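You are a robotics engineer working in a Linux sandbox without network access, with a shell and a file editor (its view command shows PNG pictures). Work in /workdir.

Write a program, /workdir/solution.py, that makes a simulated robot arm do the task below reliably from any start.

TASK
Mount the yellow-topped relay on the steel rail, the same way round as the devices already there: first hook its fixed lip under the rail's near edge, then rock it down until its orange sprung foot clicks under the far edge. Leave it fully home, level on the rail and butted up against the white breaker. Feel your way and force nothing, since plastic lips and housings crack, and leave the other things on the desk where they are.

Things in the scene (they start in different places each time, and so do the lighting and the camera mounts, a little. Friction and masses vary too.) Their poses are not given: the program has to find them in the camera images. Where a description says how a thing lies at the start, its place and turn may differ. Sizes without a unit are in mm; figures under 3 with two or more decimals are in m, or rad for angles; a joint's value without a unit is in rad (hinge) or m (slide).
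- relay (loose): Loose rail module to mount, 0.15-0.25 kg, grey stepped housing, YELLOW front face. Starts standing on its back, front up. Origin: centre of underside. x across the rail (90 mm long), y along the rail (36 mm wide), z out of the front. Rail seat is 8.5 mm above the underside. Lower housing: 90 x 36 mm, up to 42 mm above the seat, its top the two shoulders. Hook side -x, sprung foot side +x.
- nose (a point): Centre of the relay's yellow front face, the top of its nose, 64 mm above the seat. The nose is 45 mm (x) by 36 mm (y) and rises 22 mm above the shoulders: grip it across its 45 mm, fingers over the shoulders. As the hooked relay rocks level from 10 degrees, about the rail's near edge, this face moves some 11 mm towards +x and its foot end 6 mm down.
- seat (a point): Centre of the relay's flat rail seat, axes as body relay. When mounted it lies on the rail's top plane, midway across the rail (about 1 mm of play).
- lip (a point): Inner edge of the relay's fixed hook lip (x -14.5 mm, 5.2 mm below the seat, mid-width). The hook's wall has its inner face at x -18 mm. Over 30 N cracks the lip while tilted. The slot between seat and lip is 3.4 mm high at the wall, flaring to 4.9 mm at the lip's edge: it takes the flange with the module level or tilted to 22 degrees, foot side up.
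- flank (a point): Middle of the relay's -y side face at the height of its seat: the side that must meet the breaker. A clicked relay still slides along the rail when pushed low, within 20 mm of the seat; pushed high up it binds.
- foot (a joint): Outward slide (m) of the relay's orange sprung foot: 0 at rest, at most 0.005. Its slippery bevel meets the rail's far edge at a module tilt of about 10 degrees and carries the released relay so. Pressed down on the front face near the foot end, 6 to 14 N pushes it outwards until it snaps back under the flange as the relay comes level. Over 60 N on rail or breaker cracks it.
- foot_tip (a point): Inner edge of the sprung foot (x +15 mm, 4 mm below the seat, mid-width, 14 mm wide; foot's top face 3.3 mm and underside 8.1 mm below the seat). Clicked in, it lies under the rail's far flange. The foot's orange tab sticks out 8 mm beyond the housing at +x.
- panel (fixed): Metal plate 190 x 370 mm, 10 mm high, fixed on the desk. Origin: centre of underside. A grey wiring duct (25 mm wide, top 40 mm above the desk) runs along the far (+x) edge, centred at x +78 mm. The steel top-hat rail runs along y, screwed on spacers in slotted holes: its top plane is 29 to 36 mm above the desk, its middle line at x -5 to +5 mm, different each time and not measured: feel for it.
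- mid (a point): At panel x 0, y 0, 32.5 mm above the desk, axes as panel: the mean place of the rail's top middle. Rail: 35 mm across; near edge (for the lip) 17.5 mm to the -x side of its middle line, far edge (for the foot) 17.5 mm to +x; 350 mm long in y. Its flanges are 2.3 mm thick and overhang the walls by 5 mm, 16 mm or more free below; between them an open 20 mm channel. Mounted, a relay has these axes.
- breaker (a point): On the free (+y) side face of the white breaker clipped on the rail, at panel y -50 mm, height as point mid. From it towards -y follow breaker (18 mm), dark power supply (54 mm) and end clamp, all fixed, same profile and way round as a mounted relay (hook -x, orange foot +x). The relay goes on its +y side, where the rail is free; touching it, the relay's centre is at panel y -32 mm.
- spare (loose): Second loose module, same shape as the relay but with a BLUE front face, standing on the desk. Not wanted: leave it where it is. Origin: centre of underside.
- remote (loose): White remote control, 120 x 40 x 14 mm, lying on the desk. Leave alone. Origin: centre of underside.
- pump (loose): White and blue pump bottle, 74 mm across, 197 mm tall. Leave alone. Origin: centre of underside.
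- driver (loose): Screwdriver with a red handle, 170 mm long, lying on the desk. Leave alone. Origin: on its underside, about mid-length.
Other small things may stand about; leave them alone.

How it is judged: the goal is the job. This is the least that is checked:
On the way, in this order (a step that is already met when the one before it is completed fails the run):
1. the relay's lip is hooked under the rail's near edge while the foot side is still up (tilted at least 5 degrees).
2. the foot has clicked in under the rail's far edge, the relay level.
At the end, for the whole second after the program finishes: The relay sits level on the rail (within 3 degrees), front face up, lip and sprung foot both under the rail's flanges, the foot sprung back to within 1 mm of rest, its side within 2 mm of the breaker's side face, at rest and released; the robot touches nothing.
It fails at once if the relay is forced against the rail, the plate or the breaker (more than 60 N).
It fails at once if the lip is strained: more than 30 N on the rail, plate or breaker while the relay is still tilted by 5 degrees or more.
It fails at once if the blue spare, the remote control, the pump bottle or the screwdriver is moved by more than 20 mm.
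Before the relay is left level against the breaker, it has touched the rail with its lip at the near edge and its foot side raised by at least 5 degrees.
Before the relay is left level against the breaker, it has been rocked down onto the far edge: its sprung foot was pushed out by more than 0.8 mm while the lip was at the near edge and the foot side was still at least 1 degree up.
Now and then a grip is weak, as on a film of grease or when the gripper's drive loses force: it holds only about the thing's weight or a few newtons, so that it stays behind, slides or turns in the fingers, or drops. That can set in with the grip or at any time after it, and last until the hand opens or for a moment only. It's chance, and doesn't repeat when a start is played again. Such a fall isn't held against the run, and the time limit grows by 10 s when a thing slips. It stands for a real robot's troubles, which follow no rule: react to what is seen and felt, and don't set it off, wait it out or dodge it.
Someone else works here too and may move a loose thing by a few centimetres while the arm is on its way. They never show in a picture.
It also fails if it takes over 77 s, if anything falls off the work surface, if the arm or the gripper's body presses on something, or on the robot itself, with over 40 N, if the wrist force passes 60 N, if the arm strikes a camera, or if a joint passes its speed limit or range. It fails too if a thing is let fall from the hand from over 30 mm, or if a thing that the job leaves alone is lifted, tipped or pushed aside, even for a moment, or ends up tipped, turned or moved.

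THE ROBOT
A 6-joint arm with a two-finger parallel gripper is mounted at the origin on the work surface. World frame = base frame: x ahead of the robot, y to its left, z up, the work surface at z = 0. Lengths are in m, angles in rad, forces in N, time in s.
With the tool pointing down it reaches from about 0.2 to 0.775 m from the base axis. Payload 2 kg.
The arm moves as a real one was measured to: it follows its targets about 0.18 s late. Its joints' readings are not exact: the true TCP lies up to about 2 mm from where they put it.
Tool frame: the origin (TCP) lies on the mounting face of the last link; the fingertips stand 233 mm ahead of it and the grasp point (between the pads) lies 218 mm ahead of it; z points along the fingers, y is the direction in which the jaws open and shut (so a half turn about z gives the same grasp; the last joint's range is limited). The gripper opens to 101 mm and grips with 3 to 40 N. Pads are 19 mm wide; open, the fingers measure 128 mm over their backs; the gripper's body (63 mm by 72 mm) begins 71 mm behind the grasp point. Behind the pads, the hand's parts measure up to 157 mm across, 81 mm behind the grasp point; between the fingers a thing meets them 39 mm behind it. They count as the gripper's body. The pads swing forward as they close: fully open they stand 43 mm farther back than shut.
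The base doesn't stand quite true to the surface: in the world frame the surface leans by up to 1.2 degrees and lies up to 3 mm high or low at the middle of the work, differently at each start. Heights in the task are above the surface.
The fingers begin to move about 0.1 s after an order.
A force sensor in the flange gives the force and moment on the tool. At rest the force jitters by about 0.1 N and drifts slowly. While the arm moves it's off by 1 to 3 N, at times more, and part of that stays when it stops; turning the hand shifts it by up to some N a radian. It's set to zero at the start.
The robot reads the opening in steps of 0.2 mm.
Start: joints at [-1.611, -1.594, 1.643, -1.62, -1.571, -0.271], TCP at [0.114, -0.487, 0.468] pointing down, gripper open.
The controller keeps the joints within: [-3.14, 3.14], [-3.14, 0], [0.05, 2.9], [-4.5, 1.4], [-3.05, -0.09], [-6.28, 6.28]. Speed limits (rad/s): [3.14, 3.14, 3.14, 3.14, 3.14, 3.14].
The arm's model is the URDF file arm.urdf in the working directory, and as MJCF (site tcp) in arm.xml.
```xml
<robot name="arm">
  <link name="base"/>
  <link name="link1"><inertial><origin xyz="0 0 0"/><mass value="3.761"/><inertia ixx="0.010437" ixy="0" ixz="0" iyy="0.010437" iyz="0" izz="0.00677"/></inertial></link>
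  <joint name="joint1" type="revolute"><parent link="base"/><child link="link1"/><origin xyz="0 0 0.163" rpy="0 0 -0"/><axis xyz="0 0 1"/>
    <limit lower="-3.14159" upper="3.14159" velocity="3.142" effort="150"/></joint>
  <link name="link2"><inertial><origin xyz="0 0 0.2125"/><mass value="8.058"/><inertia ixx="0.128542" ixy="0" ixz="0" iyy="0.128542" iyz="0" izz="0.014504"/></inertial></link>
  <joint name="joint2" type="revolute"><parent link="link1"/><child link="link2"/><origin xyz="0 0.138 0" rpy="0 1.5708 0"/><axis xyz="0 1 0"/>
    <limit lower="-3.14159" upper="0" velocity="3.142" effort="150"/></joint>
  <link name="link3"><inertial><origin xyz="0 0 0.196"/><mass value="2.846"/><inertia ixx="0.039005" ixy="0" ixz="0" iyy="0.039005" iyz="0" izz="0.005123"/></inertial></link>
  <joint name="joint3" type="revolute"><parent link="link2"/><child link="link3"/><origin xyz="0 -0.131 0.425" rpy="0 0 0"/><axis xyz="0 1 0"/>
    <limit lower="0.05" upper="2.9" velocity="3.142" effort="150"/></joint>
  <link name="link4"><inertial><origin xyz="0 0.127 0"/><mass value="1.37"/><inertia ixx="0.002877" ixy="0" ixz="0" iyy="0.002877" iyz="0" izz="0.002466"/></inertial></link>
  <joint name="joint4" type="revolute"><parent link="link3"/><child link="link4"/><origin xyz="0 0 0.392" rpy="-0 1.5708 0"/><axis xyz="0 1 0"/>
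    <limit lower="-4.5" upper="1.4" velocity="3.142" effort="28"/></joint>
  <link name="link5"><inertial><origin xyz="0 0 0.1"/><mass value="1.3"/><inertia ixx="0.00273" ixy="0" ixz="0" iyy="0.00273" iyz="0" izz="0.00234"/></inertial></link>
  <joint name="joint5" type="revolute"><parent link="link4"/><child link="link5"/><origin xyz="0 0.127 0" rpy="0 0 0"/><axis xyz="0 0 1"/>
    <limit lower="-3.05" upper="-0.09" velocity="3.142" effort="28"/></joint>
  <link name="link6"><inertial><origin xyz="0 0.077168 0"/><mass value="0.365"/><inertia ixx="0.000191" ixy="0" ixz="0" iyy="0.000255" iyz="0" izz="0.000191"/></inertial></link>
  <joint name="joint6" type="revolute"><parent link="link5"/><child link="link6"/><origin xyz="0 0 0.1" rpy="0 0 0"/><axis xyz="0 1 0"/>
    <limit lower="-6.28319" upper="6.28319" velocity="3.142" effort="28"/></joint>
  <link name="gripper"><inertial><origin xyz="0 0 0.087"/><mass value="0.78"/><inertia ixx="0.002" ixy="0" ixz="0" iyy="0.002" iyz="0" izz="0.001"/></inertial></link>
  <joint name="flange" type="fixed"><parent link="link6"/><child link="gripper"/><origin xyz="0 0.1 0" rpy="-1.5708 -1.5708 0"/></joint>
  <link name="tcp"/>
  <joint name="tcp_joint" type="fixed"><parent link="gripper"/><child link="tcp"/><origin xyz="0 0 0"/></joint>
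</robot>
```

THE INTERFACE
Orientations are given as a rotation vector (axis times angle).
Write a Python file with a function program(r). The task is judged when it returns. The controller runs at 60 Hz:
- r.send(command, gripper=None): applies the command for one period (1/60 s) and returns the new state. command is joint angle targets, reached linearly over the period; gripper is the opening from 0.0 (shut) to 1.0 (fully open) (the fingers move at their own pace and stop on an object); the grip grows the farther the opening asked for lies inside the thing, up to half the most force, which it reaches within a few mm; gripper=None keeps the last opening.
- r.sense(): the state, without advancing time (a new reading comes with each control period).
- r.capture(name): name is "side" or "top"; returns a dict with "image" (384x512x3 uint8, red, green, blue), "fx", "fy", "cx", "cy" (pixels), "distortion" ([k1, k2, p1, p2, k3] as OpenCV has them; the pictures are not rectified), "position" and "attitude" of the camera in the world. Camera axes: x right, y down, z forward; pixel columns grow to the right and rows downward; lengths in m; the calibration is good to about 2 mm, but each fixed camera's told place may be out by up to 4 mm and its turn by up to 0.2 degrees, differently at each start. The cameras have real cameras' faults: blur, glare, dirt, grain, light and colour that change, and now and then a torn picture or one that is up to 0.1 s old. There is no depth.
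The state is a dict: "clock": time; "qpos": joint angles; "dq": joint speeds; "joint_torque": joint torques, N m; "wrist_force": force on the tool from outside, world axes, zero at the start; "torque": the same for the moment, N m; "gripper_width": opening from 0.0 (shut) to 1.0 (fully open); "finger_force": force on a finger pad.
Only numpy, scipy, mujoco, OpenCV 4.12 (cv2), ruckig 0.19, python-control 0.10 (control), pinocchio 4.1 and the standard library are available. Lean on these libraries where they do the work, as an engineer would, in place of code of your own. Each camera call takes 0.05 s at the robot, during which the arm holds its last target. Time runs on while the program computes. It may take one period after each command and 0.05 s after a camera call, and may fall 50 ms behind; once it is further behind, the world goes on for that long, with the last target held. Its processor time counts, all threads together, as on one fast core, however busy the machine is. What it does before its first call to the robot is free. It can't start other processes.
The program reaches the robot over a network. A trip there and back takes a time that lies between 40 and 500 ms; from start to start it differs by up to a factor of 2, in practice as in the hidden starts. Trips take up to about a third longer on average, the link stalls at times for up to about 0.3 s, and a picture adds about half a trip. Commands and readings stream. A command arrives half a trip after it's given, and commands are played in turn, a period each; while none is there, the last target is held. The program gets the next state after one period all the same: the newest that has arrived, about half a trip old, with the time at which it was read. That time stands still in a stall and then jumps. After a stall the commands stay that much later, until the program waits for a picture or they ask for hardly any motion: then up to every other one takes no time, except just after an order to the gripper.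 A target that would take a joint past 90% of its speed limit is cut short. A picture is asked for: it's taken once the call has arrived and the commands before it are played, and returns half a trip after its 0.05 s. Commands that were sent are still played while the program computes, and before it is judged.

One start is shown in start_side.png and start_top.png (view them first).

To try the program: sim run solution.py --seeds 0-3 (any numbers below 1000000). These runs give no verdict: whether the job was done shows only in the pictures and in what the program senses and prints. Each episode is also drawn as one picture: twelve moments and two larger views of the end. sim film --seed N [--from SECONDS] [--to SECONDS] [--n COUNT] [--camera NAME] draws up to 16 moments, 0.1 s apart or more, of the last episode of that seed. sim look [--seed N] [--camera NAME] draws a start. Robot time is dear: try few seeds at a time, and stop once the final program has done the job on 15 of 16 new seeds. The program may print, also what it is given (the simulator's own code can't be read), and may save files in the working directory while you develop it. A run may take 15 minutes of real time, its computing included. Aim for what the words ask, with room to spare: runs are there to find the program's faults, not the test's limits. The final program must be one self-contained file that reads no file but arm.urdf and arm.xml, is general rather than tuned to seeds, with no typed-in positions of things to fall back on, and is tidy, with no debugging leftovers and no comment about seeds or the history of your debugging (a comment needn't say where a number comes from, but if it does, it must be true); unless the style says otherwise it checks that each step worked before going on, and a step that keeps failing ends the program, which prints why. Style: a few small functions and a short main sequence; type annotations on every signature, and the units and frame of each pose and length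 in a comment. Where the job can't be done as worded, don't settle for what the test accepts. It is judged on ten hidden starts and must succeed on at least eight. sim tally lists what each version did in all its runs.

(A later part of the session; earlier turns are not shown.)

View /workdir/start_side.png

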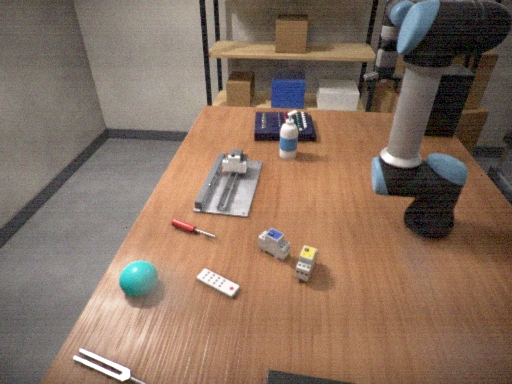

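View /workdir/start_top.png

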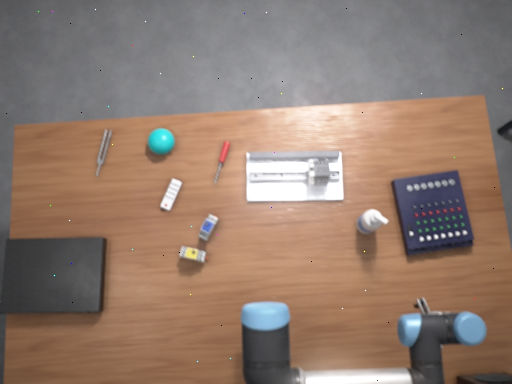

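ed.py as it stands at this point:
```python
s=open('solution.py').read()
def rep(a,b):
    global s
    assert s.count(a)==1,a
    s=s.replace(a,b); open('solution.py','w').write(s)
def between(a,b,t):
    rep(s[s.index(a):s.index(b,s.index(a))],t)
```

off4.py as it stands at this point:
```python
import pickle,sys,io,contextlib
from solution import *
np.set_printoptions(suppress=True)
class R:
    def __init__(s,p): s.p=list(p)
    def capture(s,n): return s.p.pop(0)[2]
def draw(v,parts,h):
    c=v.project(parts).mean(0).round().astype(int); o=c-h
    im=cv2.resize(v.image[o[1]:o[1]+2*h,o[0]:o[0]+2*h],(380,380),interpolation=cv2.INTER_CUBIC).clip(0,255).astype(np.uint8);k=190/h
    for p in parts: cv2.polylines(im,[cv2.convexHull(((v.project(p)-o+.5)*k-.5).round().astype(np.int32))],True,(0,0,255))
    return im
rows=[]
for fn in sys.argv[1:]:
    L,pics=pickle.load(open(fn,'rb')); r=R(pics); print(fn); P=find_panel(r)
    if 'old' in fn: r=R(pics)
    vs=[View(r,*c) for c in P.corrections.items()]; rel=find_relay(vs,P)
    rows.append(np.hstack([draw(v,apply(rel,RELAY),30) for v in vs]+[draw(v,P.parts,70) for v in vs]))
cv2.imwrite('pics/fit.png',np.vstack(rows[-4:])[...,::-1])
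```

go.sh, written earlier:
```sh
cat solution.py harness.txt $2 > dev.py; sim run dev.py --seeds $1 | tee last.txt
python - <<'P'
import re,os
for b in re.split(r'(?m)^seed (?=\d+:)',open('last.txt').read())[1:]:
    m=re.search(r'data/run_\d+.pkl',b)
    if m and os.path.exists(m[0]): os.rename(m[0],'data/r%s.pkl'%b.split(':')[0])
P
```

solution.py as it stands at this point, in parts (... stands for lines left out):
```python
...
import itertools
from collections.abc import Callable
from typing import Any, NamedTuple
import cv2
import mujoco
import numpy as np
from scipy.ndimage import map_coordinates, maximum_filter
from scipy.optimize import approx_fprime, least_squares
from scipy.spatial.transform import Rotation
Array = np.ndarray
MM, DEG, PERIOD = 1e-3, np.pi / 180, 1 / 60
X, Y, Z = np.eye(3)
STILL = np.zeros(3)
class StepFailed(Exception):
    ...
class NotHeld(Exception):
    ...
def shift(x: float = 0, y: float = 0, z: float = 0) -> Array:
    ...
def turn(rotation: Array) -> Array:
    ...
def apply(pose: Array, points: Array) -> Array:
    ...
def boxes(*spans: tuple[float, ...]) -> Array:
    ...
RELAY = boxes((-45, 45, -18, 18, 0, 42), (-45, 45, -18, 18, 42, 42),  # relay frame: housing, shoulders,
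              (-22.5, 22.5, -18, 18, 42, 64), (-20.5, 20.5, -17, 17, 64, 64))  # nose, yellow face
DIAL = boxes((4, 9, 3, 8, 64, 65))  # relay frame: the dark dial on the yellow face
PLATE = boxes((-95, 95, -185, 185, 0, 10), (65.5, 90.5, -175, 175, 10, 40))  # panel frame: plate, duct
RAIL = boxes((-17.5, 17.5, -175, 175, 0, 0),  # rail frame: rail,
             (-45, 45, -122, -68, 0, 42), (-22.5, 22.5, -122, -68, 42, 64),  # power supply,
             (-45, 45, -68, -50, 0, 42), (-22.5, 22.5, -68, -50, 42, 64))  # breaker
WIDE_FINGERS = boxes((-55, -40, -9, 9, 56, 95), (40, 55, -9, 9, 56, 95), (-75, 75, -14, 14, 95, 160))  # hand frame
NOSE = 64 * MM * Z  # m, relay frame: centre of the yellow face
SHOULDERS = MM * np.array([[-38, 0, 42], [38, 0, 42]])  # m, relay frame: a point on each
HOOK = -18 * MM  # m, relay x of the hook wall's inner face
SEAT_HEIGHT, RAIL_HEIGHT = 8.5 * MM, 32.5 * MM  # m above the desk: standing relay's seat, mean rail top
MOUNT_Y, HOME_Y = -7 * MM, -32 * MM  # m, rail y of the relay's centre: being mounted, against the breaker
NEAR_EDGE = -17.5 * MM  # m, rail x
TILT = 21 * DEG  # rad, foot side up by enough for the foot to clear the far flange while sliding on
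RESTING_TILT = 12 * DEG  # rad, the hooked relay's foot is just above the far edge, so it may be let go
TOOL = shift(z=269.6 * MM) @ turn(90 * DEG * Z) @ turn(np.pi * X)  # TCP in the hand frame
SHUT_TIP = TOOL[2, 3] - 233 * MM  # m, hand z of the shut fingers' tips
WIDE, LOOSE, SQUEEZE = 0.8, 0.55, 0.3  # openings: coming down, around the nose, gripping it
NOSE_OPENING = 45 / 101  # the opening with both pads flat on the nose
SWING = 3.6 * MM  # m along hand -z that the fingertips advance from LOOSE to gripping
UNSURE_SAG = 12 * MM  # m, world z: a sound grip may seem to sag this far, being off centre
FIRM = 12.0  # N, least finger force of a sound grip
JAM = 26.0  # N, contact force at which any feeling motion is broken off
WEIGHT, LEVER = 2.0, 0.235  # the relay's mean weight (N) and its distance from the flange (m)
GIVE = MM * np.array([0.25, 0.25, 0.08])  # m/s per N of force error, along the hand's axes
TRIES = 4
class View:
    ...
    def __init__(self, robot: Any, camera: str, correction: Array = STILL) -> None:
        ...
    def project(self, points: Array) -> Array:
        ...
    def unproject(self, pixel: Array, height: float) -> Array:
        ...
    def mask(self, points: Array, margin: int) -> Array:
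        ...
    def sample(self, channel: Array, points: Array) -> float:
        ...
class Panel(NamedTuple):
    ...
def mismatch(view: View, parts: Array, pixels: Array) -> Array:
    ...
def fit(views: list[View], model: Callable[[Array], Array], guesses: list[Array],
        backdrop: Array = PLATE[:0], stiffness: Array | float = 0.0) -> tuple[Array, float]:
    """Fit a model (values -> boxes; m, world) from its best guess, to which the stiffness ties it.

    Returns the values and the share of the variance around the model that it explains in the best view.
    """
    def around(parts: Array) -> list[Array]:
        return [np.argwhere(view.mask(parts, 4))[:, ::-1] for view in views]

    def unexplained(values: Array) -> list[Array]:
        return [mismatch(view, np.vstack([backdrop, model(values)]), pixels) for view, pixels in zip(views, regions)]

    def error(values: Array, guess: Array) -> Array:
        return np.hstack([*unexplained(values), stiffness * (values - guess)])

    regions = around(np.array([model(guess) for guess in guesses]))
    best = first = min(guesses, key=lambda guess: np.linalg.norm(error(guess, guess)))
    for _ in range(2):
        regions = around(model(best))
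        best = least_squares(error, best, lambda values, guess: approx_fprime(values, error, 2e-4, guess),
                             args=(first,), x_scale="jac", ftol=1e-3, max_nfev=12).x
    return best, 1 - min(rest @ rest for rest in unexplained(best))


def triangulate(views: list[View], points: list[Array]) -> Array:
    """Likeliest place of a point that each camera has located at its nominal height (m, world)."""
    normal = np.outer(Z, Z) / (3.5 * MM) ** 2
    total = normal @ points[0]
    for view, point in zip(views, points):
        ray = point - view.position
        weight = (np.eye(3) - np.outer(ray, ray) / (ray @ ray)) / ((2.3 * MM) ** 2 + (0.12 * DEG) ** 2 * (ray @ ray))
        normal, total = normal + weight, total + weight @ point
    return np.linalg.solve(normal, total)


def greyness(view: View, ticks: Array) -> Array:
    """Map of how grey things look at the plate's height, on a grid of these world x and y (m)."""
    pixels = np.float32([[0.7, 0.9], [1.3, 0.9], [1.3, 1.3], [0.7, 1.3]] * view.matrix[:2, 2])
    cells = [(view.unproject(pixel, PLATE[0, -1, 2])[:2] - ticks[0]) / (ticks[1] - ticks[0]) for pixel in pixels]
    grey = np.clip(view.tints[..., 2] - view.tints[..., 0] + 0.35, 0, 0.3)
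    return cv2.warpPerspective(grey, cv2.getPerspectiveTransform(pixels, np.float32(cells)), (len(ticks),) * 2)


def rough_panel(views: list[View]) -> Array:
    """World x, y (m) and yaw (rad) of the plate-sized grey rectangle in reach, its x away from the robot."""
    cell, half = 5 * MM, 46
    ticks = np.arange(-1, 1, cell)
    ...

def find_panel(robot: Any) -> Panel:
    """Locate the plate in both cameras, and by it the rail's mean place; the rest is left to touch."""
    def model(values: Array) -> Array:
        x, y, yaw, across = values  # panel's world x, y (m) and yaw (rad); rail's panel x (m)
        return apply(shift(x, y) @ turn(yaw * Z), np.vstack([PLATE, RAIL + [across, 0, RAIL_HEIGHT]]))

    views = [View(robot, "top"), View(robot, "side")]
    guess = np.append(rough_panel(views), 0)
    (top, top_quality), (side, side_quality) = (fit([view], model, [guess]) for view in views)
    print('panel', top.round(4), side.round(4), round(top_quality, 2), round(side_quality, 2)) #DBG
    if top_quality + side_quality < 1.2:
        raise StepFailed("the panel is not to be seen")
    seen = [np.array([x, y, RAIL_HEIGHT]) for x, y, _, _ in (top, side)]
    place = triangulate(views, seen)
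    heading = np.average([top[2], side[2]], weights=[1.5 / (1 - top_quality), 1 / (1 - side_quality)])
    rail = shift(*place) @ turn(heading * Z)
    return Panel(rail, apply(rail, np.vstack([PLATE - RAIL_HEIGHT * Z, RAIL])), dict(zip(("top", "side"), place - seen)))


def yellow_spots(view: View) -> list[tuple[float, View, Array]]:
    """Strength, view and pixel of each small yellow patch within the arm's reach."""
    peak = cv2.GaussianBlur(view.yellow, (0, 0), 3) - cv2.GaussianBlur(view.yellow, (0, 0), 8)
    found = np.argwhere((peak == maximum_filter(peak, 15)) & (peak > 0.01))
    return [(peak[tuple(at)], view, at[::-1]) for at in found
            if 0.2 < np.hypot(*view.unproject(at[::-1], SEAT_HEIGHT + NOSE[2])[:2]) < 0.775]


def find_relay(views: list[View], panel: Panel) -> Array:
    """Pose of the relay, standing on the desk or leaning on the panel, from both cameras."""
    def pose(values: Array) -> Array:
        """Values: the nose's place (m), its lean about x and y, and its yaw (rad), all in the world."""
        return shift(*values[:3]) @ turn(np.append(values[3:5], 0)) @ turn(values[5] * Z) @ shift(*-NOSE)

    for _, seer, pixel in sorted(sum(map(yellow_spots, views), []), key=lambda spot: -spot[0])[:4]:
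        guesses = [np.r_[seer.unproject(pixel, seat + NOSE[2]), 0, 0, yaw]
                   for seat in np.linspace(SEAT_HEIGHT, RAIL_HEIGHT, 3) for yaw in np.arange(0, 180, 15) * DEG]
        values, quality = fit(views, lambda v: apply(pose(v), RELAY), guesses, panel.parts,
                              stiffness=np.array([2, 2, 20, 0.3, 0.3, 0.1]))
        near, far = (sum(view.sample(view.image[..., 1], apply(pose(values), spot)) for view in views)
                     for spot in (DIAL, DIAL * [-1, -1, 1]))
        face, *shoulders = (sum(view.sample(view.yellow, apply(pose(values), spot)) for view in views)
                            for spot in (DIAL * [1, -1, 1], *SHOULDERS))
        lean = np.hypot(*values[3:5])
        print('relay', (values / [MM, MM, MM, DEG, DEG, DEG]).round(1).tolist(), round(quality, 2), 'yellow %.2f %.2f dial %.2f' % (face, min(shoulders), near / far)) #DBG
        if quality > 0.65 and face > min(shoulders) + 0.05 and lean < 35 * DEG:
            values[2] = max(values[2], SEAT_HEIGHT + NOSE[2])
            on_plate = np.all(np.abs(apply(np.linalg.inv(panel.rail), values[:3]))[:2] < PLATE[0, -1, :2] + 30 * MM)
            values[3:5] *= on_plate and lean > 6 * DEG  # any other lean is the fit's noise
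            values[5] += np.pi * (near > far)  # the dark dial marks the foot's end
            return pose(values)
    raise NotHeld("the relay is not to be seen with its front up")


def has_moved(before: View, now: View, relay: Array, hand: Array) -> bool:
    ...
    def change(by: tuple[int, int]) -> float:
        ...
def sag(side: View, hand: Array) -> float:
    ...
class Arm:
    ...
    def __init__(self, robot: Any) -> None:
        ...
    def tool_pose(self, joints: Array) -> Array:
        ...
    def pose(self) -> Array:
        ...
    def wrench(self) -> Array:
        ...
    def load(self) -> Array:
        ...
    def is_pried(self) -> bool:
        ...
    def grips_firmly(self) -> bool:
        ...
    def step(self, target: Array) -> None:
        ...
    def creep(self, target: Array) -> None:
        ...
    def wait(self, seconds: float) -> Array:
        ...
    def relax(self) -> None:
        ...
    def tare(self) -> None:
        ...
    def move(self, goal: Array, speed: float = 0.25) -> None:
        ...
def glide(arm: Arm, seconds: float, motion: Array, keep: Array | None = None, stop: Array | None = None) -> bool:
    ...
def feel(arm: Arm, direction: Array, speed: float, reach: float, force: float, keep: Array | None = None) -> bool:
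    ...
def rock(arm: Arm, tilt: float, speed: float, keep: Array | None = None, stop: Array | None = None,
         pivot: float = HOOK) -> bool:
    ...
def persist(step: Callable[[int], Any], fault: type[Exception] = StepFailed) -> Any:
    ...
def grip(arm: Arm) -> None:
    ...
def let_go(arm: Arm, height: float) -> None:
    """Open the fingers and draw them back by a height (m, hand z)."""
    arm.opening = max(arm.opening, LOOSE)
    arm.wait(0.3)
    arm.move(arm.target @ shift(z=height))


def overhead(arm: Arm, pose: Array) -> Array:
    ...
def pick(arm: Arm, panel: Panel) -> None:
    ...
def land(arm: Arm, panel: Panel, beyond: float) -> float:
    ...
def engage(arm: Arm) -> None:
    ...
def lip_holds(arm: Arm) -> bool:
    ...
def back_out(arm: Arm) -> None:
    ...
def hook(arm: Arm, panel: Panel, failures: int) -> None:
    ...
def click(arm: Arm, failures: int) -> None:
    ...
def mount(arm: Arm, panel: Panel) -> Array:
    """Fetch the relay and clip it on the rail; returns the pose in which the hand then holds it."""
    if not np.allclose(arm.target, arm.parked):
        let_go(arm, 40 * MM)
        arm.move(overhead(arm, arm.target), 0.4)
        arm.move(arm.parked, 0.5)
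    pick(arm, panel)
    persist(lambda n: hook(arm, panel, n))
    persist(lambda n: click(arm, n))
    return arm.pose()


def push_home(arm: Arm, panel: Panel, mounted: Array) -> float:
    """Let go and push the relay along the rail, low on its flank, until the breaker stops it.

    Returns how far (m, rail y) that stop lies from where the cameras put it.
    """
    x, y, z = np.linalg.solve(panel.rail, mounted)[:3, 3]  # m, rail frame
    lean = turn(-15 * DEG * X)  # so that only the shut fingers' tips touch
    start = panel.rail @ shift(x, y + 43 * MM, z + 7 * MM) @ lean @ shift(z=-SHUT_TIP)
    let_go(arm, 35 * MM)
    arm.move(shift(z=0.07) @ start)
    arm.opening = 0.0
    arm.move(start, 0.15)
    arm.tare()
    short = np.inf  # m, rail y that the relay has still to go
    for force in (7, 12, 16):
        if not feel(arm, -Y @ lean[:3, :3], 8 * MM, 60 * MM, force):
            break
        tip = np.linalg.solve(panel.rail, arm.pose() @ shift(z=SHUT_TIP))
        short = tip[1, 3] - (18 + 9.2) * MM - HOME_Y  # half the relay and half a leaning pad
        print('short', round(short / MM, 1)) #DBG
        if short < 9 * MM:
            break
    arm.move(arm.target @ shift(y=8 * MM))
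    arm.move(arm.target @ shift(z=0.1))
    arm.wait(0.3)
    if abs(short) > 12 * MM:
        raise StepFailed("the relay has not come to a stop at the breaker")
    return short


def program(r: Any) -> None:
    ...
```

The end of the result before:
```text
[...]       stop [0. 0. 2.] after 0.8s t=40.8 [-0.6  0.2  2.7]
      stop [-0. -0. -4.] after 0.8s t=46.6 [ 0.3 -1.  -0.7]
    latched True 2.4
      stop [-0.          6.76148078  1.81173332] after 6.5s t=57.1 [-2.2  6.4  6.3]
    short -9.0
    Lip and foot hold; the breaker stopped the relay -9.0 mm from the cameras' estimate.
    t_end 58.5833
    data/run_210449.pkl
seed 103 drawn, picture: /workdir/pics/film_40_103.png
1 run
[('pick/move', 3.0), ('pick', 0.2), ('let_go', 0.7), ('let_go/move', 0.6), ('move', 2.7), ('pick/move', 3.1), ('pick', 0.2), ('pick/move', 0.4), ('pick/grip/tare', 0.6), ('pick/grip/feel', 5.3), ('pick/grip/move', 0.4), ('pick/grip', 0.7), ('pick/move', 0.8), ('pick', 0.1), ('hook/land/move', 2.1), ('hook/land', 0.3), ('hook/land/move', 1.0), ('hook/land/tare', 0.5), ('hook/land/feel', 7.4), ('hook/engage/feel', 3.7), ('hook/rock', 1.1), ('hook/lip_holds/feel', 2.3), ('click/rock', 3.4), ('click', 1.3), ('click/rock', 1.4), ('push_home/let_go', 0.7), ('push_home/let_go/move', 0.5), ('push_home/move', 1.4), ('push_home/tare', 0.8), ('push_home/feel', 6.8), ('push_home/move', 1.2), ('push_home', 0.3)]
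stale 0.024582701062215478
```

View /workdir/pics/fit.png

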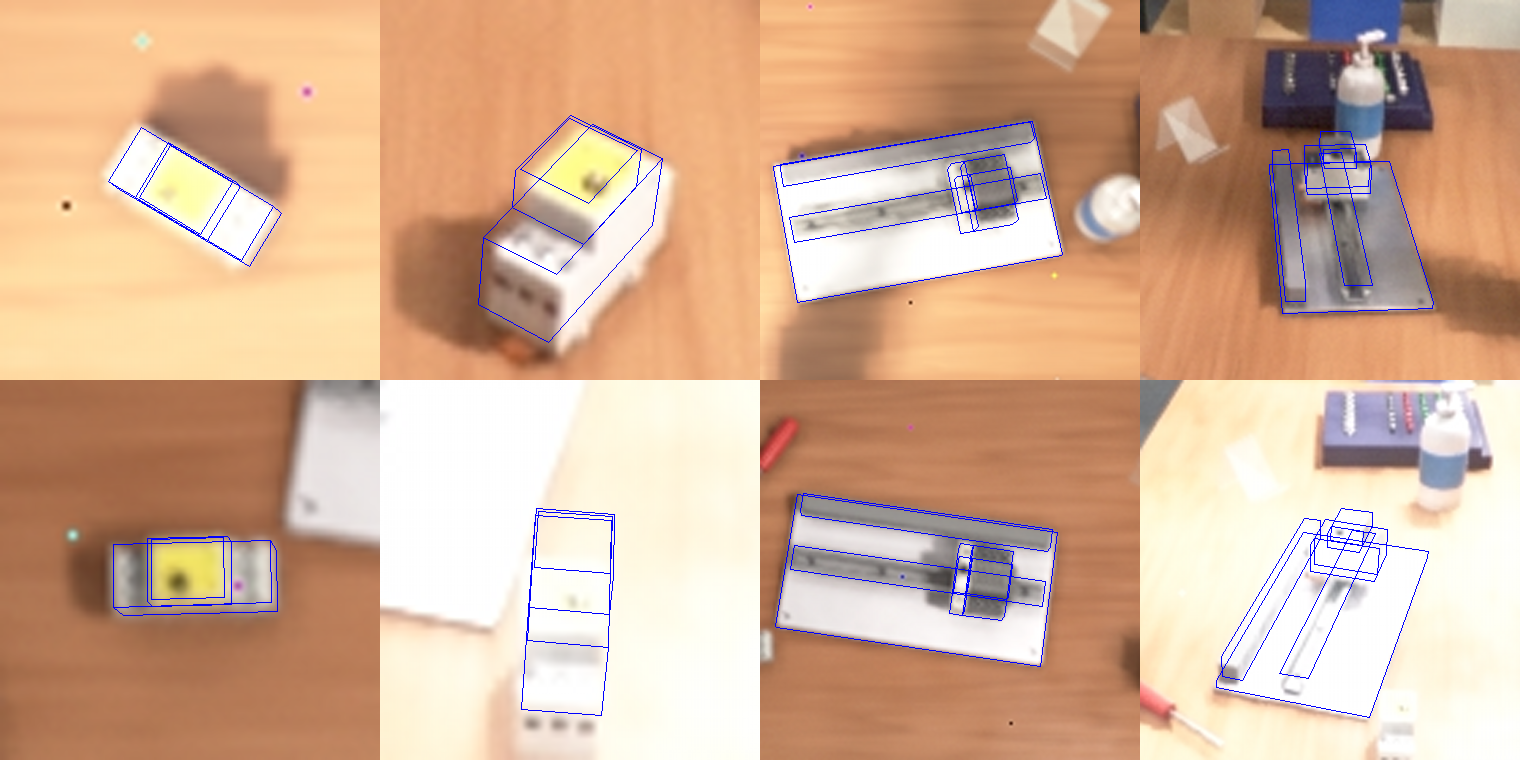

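```bash
cd /workdir; python - <<'E'
from ed import *
between('def fit(','def greyness','''def fit(views: list[View], model: Callable[[Array], Array], guesses: list[Array], backdrop: Array = PLATE[:0],
        stiffness: Array | float = 0.0, outline: slice = slice(None)) -> tuple[Array, float]:
    """Fit a model (values -> boxes; m, world) from its best guess, to which the stiffness ties it.

    Only pixels around the boxes in `outline` count, and a view counts less the worse it fits.
    Returns the values and the share of those pixels' variance that is explained in the best view.
    """
    def around(sets: list[Array]) -> list[Array]:
        parts = np.array([model(values)[outline] for values in sets])
        return [np.argwhere(view.mask(parts, 4))[:, ::-1] for view in views]

    def unexplained(values: Array) -> list[Array]:
        return [mismatch(view, np.vstack([backdrop, model(values)]), pixels) for view, pixels in zip(views, regions)]

    def misfits(values: Array) -> Array:
        return np.array([rest @ rest for rest in unexplained(values)])

    def error(values: Array) -> Array:
        return np.hstack([*map(np.multiply, weights, unexplained(values)), stiffness * (values - first)])

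    regions = around(guesses)
    best = first = min(guesses, key=lambda guess: misfits(guess).prod())
    weights = np.ones(len(views))
    for _ in range(3):
        regions = around([best])
        best = least_squares(error, best, lambda values: approx_fprime(values, error, 2e-4),
                             x_scale="jac", ftol=1e-3, max_nfev=12).x
        misfit = misfits(best)
        weights = np.minimum(0.2 / misfit, 1)
    return best, 1 - misfit.min()


def triangulate(views: list[View], points: Array, doubts: Array) -> tuple[Array, Array]:
    """Likeliest place of a point that each camera has located at its nominal height, give or take a doubt.

    Also returns the share of each camera's error that is put down to its calibration. All in m, world.
    """
    rays = points - [view.position for view in views]
    calibration = (2.3 * MM) ** 2 + (0.12 * DEG) ** 2 * np.sum(rays ** 2, axis=1)  # variances
    variances = calibration + doubts ** 2
    weights = [(np.eye(3) - np.outer(ray, ray) / (ray @ ray)) / variance for ray, variance in zip(rays, variances)]
    weights[0] += np.outer(Z, Z) / (3.5 * MM) ** 2  # the nominal height
    place = np.linalg.solve(sum(weights), sum(map(np.matmul, weights, points)))
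    return place, (place - points) * (calibration / variances)[:, None]


''')
between('    (top, top_quality)','def yellow_spots','''    fits, qualities = map(np.array, zip(*(fit([view], model, [guess], outline=slice(len(PLATE))) for view in views)))
    print('panel', (fits / [MM, MM, DEG, MM]).round(1).tolist(), qualities.round(2)) #DBG
    if qualities.max() < 0.5:
        raise StepFailed("the panel is not to be seen")
    place, corrections = triangulate(views, np.c_[fits[:, :2], [RAIL_HEIGHT] * 2], 15 * MM * (1 - qualities))
    rail = shift(*place) @ turn(np.average(fits[:, 2], weights=[1.5, 1] / (1 - qualities)) * Z)
    return Panel(rail, apply(rail, np.vstack([PLATE - RAIL_HEIGHT * Z, RAIL])), dict(zip(CAMERAS, corrections)))


''')
rep('[View(robot, "top"), View(robot, "side")]','[View(robot, camera) for camera in CAMERAS]')
rep('TRIES = 4\n','CAMERAS = "top", "side"\nTRIES = 4\n')
between('        guesses = [np.r_[seer','        near, far','''        spot = apply(np.linalg.inv(panel.rail), seer.unproject(pixel, SEAT_HEIGHT + NOSE[2]))  # m, rail frame
        on_plate = np.all(np.abs(spot[:2]) < PLATE[0, -1, :2] + 20 * MM)
        heights = NOSE[2] + np.linspace(SEAT_HEIGHT, RAIL_HEIGHT, 3 if on_plate else 1)  # m, world z of the nose
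        guesses = [np.r_[seer.unproject(pixel, z), 0, 0, yaw] for z in heights for yaw in np.arange(0, 180, 15) * DEG]
        values, quality = fit(views, lambda v: apply(pose(v), RELAY), guesses, panel.parts,
                              stiffness=np.array([2, 2, 20, 0.3, 0.3, 0.1]))
''')
between('            values[2] = max','            values[5] +=','''            values[2] = max(values[2], heights[0]) if on_plate else heights[0]
            values[3:5] *= on_plate and lean > 6 * DEG  # any other lean is the fit's noise
''')
rep('''apply(pose(values), spot)) for view in views)
                     for spot in''','''apply(pose(values), at)) for view in views)
                     for at in''')
rep('''apply(pose(values), spot)) for view in views)
                            for spot in''','''apply(pose(values), at)) for view in views)
                            for at in''')
rep('''    short = np.inf''','''    along = -Y @ lean[:3, :3]  # hand axes
    feel(arm, along, 18 * MM, 28 * MM, 4)  # the breaker is still well away
    short = np.inf''')
rep('feel(arm, -Y @ lean[:3, :3], 8 * MM, 60 * MM, force)','feel(arm, along, 7 * MM, 45 * MM, force)')
rep('''        let_go(arm, 40 * MM)
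''','''        if arm.opening != WIDE:
            let_go(arm, 40 * MM)
''')
rep('max(arm.opening, LOOSE)','LOOSE')
E
OMP_NUM_THREADS=1 python off4.py old/r[0145].pkl data/r[236789].pkl data/r1?.pkl data/r10[34].pkl | paste - - - | sed 's/  */ /g'; sh go.sh 104
```

View /workdir/pics/fit.png

```text
old/r0.pkl	panel [[571.8, -22.6, -12.3, 8.8], [566.2, -27.2, -12.6, 5.1]] [0.91 0.82]	relay [549.0, 236.7, 74.2, 1.9, 2.7, 137.9] 0.9 yellow 0.66 0.01 dial 1.30
old/r1.pkl	panel [[564.5, -64.1, 11.3, 3.9], [568.4, -77.5, 11.3, -1.6]] [0.96 0.95]	relay [431.9, 255.8, 73.5, 1.2, 3.2, 99.4] 0.92 yellow 0.70 0.00 dial 0.74
old/r4.pkl	panel [[516.8, -110.2, -10.8, 5.4], [521.8, -115.9, -10.2, 1.6]] [0.96 0.89]	relay [543.2, 159.8, 67.6, -0.5, 1.8, 161.5] 0.93 yellow 0.63 0.03 dial 0.64
old/r5.pkl	panel [[537.8, -158.0, -5.7, -2.4], [540.7, -162.4, -5.5, -4.3]] [0.95 0.91]	relay [400.1, 171.0, 74.2, 4.0, 0.7, 139.9] 0.91 yellow 0.36 0.00 dial 0.93
data/r2.pkl	panel [[524.7, -109.7, -10.4, 0.9], [524.8, -107.6, -10.3, 2.2]] [0.95 0.95]	relay [493.1, 298.5, 73.4, 2.0, -2.6, 76.1] 0.91 yellow 0.70 0.03 dial 0.66
data/r3.pkl	panel [[477.3, -65.6, 2.2, -6.4], [478.0, -65.1, 2.0, -4.9]] [0.96 0.93]	relay [571.0, 264.1, 70.1, 2.6, -1.6, 33.0] 0.91 yellow 0.65 0.03 dial 0.74
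data/r6.pkl	panel [[550.7, -105.9, -3.0, 10.3], [552.0, -113.0, -3.3, 5.1]] [0.94 0.96]	relay [389.8, 322.5, 70.4, -0.2, 1.8, 137.0] 0.89 yellow 0.70 0.00 dial 0.64
data/r7.pkl	panel [[546.0, -162.7, -12.3, -7.9], [548.3, -167.0, -12.6, -0.8]] [0.96 0.93]	relay [480.0, 263.1, 71.5, 2.6, -2.0, 82.7] 0.92 yellow 0.61 0.04 dial 1.20
data/r8.pkl	panel [[514.0, -71.6, 7.0, 6.1], [511.3, -78.2, 7.5, 4.5]] [0.95 0.79]	relay [367.0, 295.1, 74.5, -1.6, 1.2, 48.0] 0.95 yellow 0.63 0.01 dial 1.45
data/r9.pkl	panel [[488.5, -203.5, 6.8, 7.3], [487.8, -200.3, 7.2, 3.9]] [0.89 0.95]	relay [481.2, 410.2, 72.8, 1.2, 2.1, 84.7] 0.95 yellow 0.38 0.00 dial 1.19
data/r10.pkl	panel [[535.3, -151.4, -9.0, 5.6], [535.5, -153.9, -8.9, -4.9]] [0.97 0.95]	relay [466.7, 251.9, 71.9, 4.7, 4.2, 74.9] 0.92 yellow 0.68 0.00 dial 1.27
data/r11.pkl	panel [[409.6, -173.1, -12.3, 9.5], [420.4, -177.5, -11.5, -0.4]] [0.64 0.85]	relay [412.4, 131.4, 68.2, -2.0, 0.5, 69.5] 0.93 yellow 0.50 0.02 dial 0.80
data/r12.pkl	panel [[452.2, 1.3, -8.1, -3.7], [455.2, -0.5, -7.6, -2.3]] [0.95 0.78]	relay [461.3, 413.4, 69.7, -2.8, -1.2, 101.3] 0.89 yellow 0.74 0.04 dial 1.40
data/r13.pkl	panel [[603.9, -177.8, -6.1, -2.3], [599.1, -183.5, -5.9, -2.5]] [0.95 0.96]	relay [508.6, 268.1, 72.5, 0.1, 2.7, 57.4] 0.78 yellow 0.66 0.02 dial 0.72
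data/r14.pkl	panel [[661.9, -54.2, 9.3, 6.1], [666.7, -59.2, 9.4, 1.6]] [0.86 0.93]	relay [474.1, 398.4, 68.7, -0.2, -1.7, 81.2] 0.88 yellow 0.65 0.02 dial 1.51
data/r15.pkl	panel [[514.3, -142.8, -11.6, -11.4], [514.6, -144.9, -11.5, -2.9]] [0.96 0.87]	relay [450.9, 316.0, 72.5, 0.4, -2.7, 93.9] 0.92 yellow 0.74 0.03 dial 1.50
data/r16.pkl	panel [[479.0, 2.4, -3.9, 1.1], [482.9, 0.4, -3.3, 2.5]] [0.96 0.79]	relay [500.9, 381.0, 72.2, -3.0, -0.1, 131.7] 0.93 yellow 0.50 0.03 dial 0.77
data/r103.pkl	panel [[482.0, -200.1, 9.0, 6.2], [481.9, -208.9, 9.2, -4.8]] [0.96 0.92]	relay [398.0, 222.7, 71.1, 3.5, 5.2, 58.6] 0.85 yellow 0.62 0.01 dial 0.89
data/r104.pkl	panel [[571.0, -73.7, -9.5, 1.5], [572.0, -88.0, -9.3, -0.2]] [0.97 0.51]	relay [476.0, 174.6, 73.3, -2.2, -0.0, 91.3] 0.94 yellow 0.43 0.00 dial 0.80
seed 104: ran (75.24 s, 0.73 s of it while the program computed)
  peaks (forces smoothed over 0.04 s; joint_speed as a share of its limit): {'wrist_N': 10.86, 'joint_speed': 0.65}
  printed:
    panel [[571.0, -73.7, -9.5, 1.5], [572.0, -88.0, -9.3, -0.2]] [0.97 0.51]
    relay [476.0, 174.5, 73.6, -2.3, -0.0, 91.2] 0.94 yellow 0.41 0.01 dial 0.80
    moved (-1, 0) 0.99 0.13 462
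      stop [0. 0. 3.] after 3.2s t=10.4 [0.6 1.5 3.8]
    grip 44.6 19.3 [474.3 174.6  11.9] [ 0.6 -0.   2.9]
    Trying again: the relay has slipped out of the fingers.
    relay [471.4, 172.2, 73.1, -1.5, 1.6, 91.4] 0.95 yellow 0.43 0.00 dial 0.81
    moved (0, 0) 1.0 0.12 433
      stop [0. 0. 3.] after 3.2s t=25.7 [0.7 1.9 3.9]
    grip 44.7 13.0 [469.6 172.2  11.8] [ 0.7 -0.3  2.3]
    Trying again: the relay has slipped out of the fingers.
    relay [471.4, 172.2, 73.0, -1.6, 1.6, 91.6] 0.95 yellow 0.42 0.00 dial 0.83
    moved (0, 0) 1.0 0.15 447
      stop [0. 0. 3.] after 3.2s t=40.9 [0.4 1.2 4. ]
    grip 44.7 18.7 [469.6 172.2  11.9] [-0.5  0.7  5.5]
    held -0.9 -17.2
      stop [0. 0. 3.] after 3.8s t=50.5 [-0.3 -0.   4.5]
      stop [-4.5 -0.  -0. ] after 1.2s t=56.0 [-5.5 -0.1  6.5]
    edge [-12.4  -7.1   0.5]
      stop [-0.  -0.  -3.5] after 1.1s t=58.4 [-0.6  0.2 -1.2]
      stop [0. 0. 2.] after 0.8s t=59.5 [-0.4 -0.1  3. ]
      stop [-0. -0. -4.] after 0.7s t=64.8 [ 1.4 -0.2 -0.3]
    latched True 2.1
      stop [-0.          6.76148078  1.81173332] after 2.1s t=72.0 [-0.5  5.5  2.1]
    short 0.6
    Lip and foot hold; the breaker stopped the relay +0.6 mm from the cameras' estimate.
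    t_end 73.4917
    data/run_256078.pkl
seed 104 drawn, picture: /workdir/pics/film_41_104.png
1 run
```

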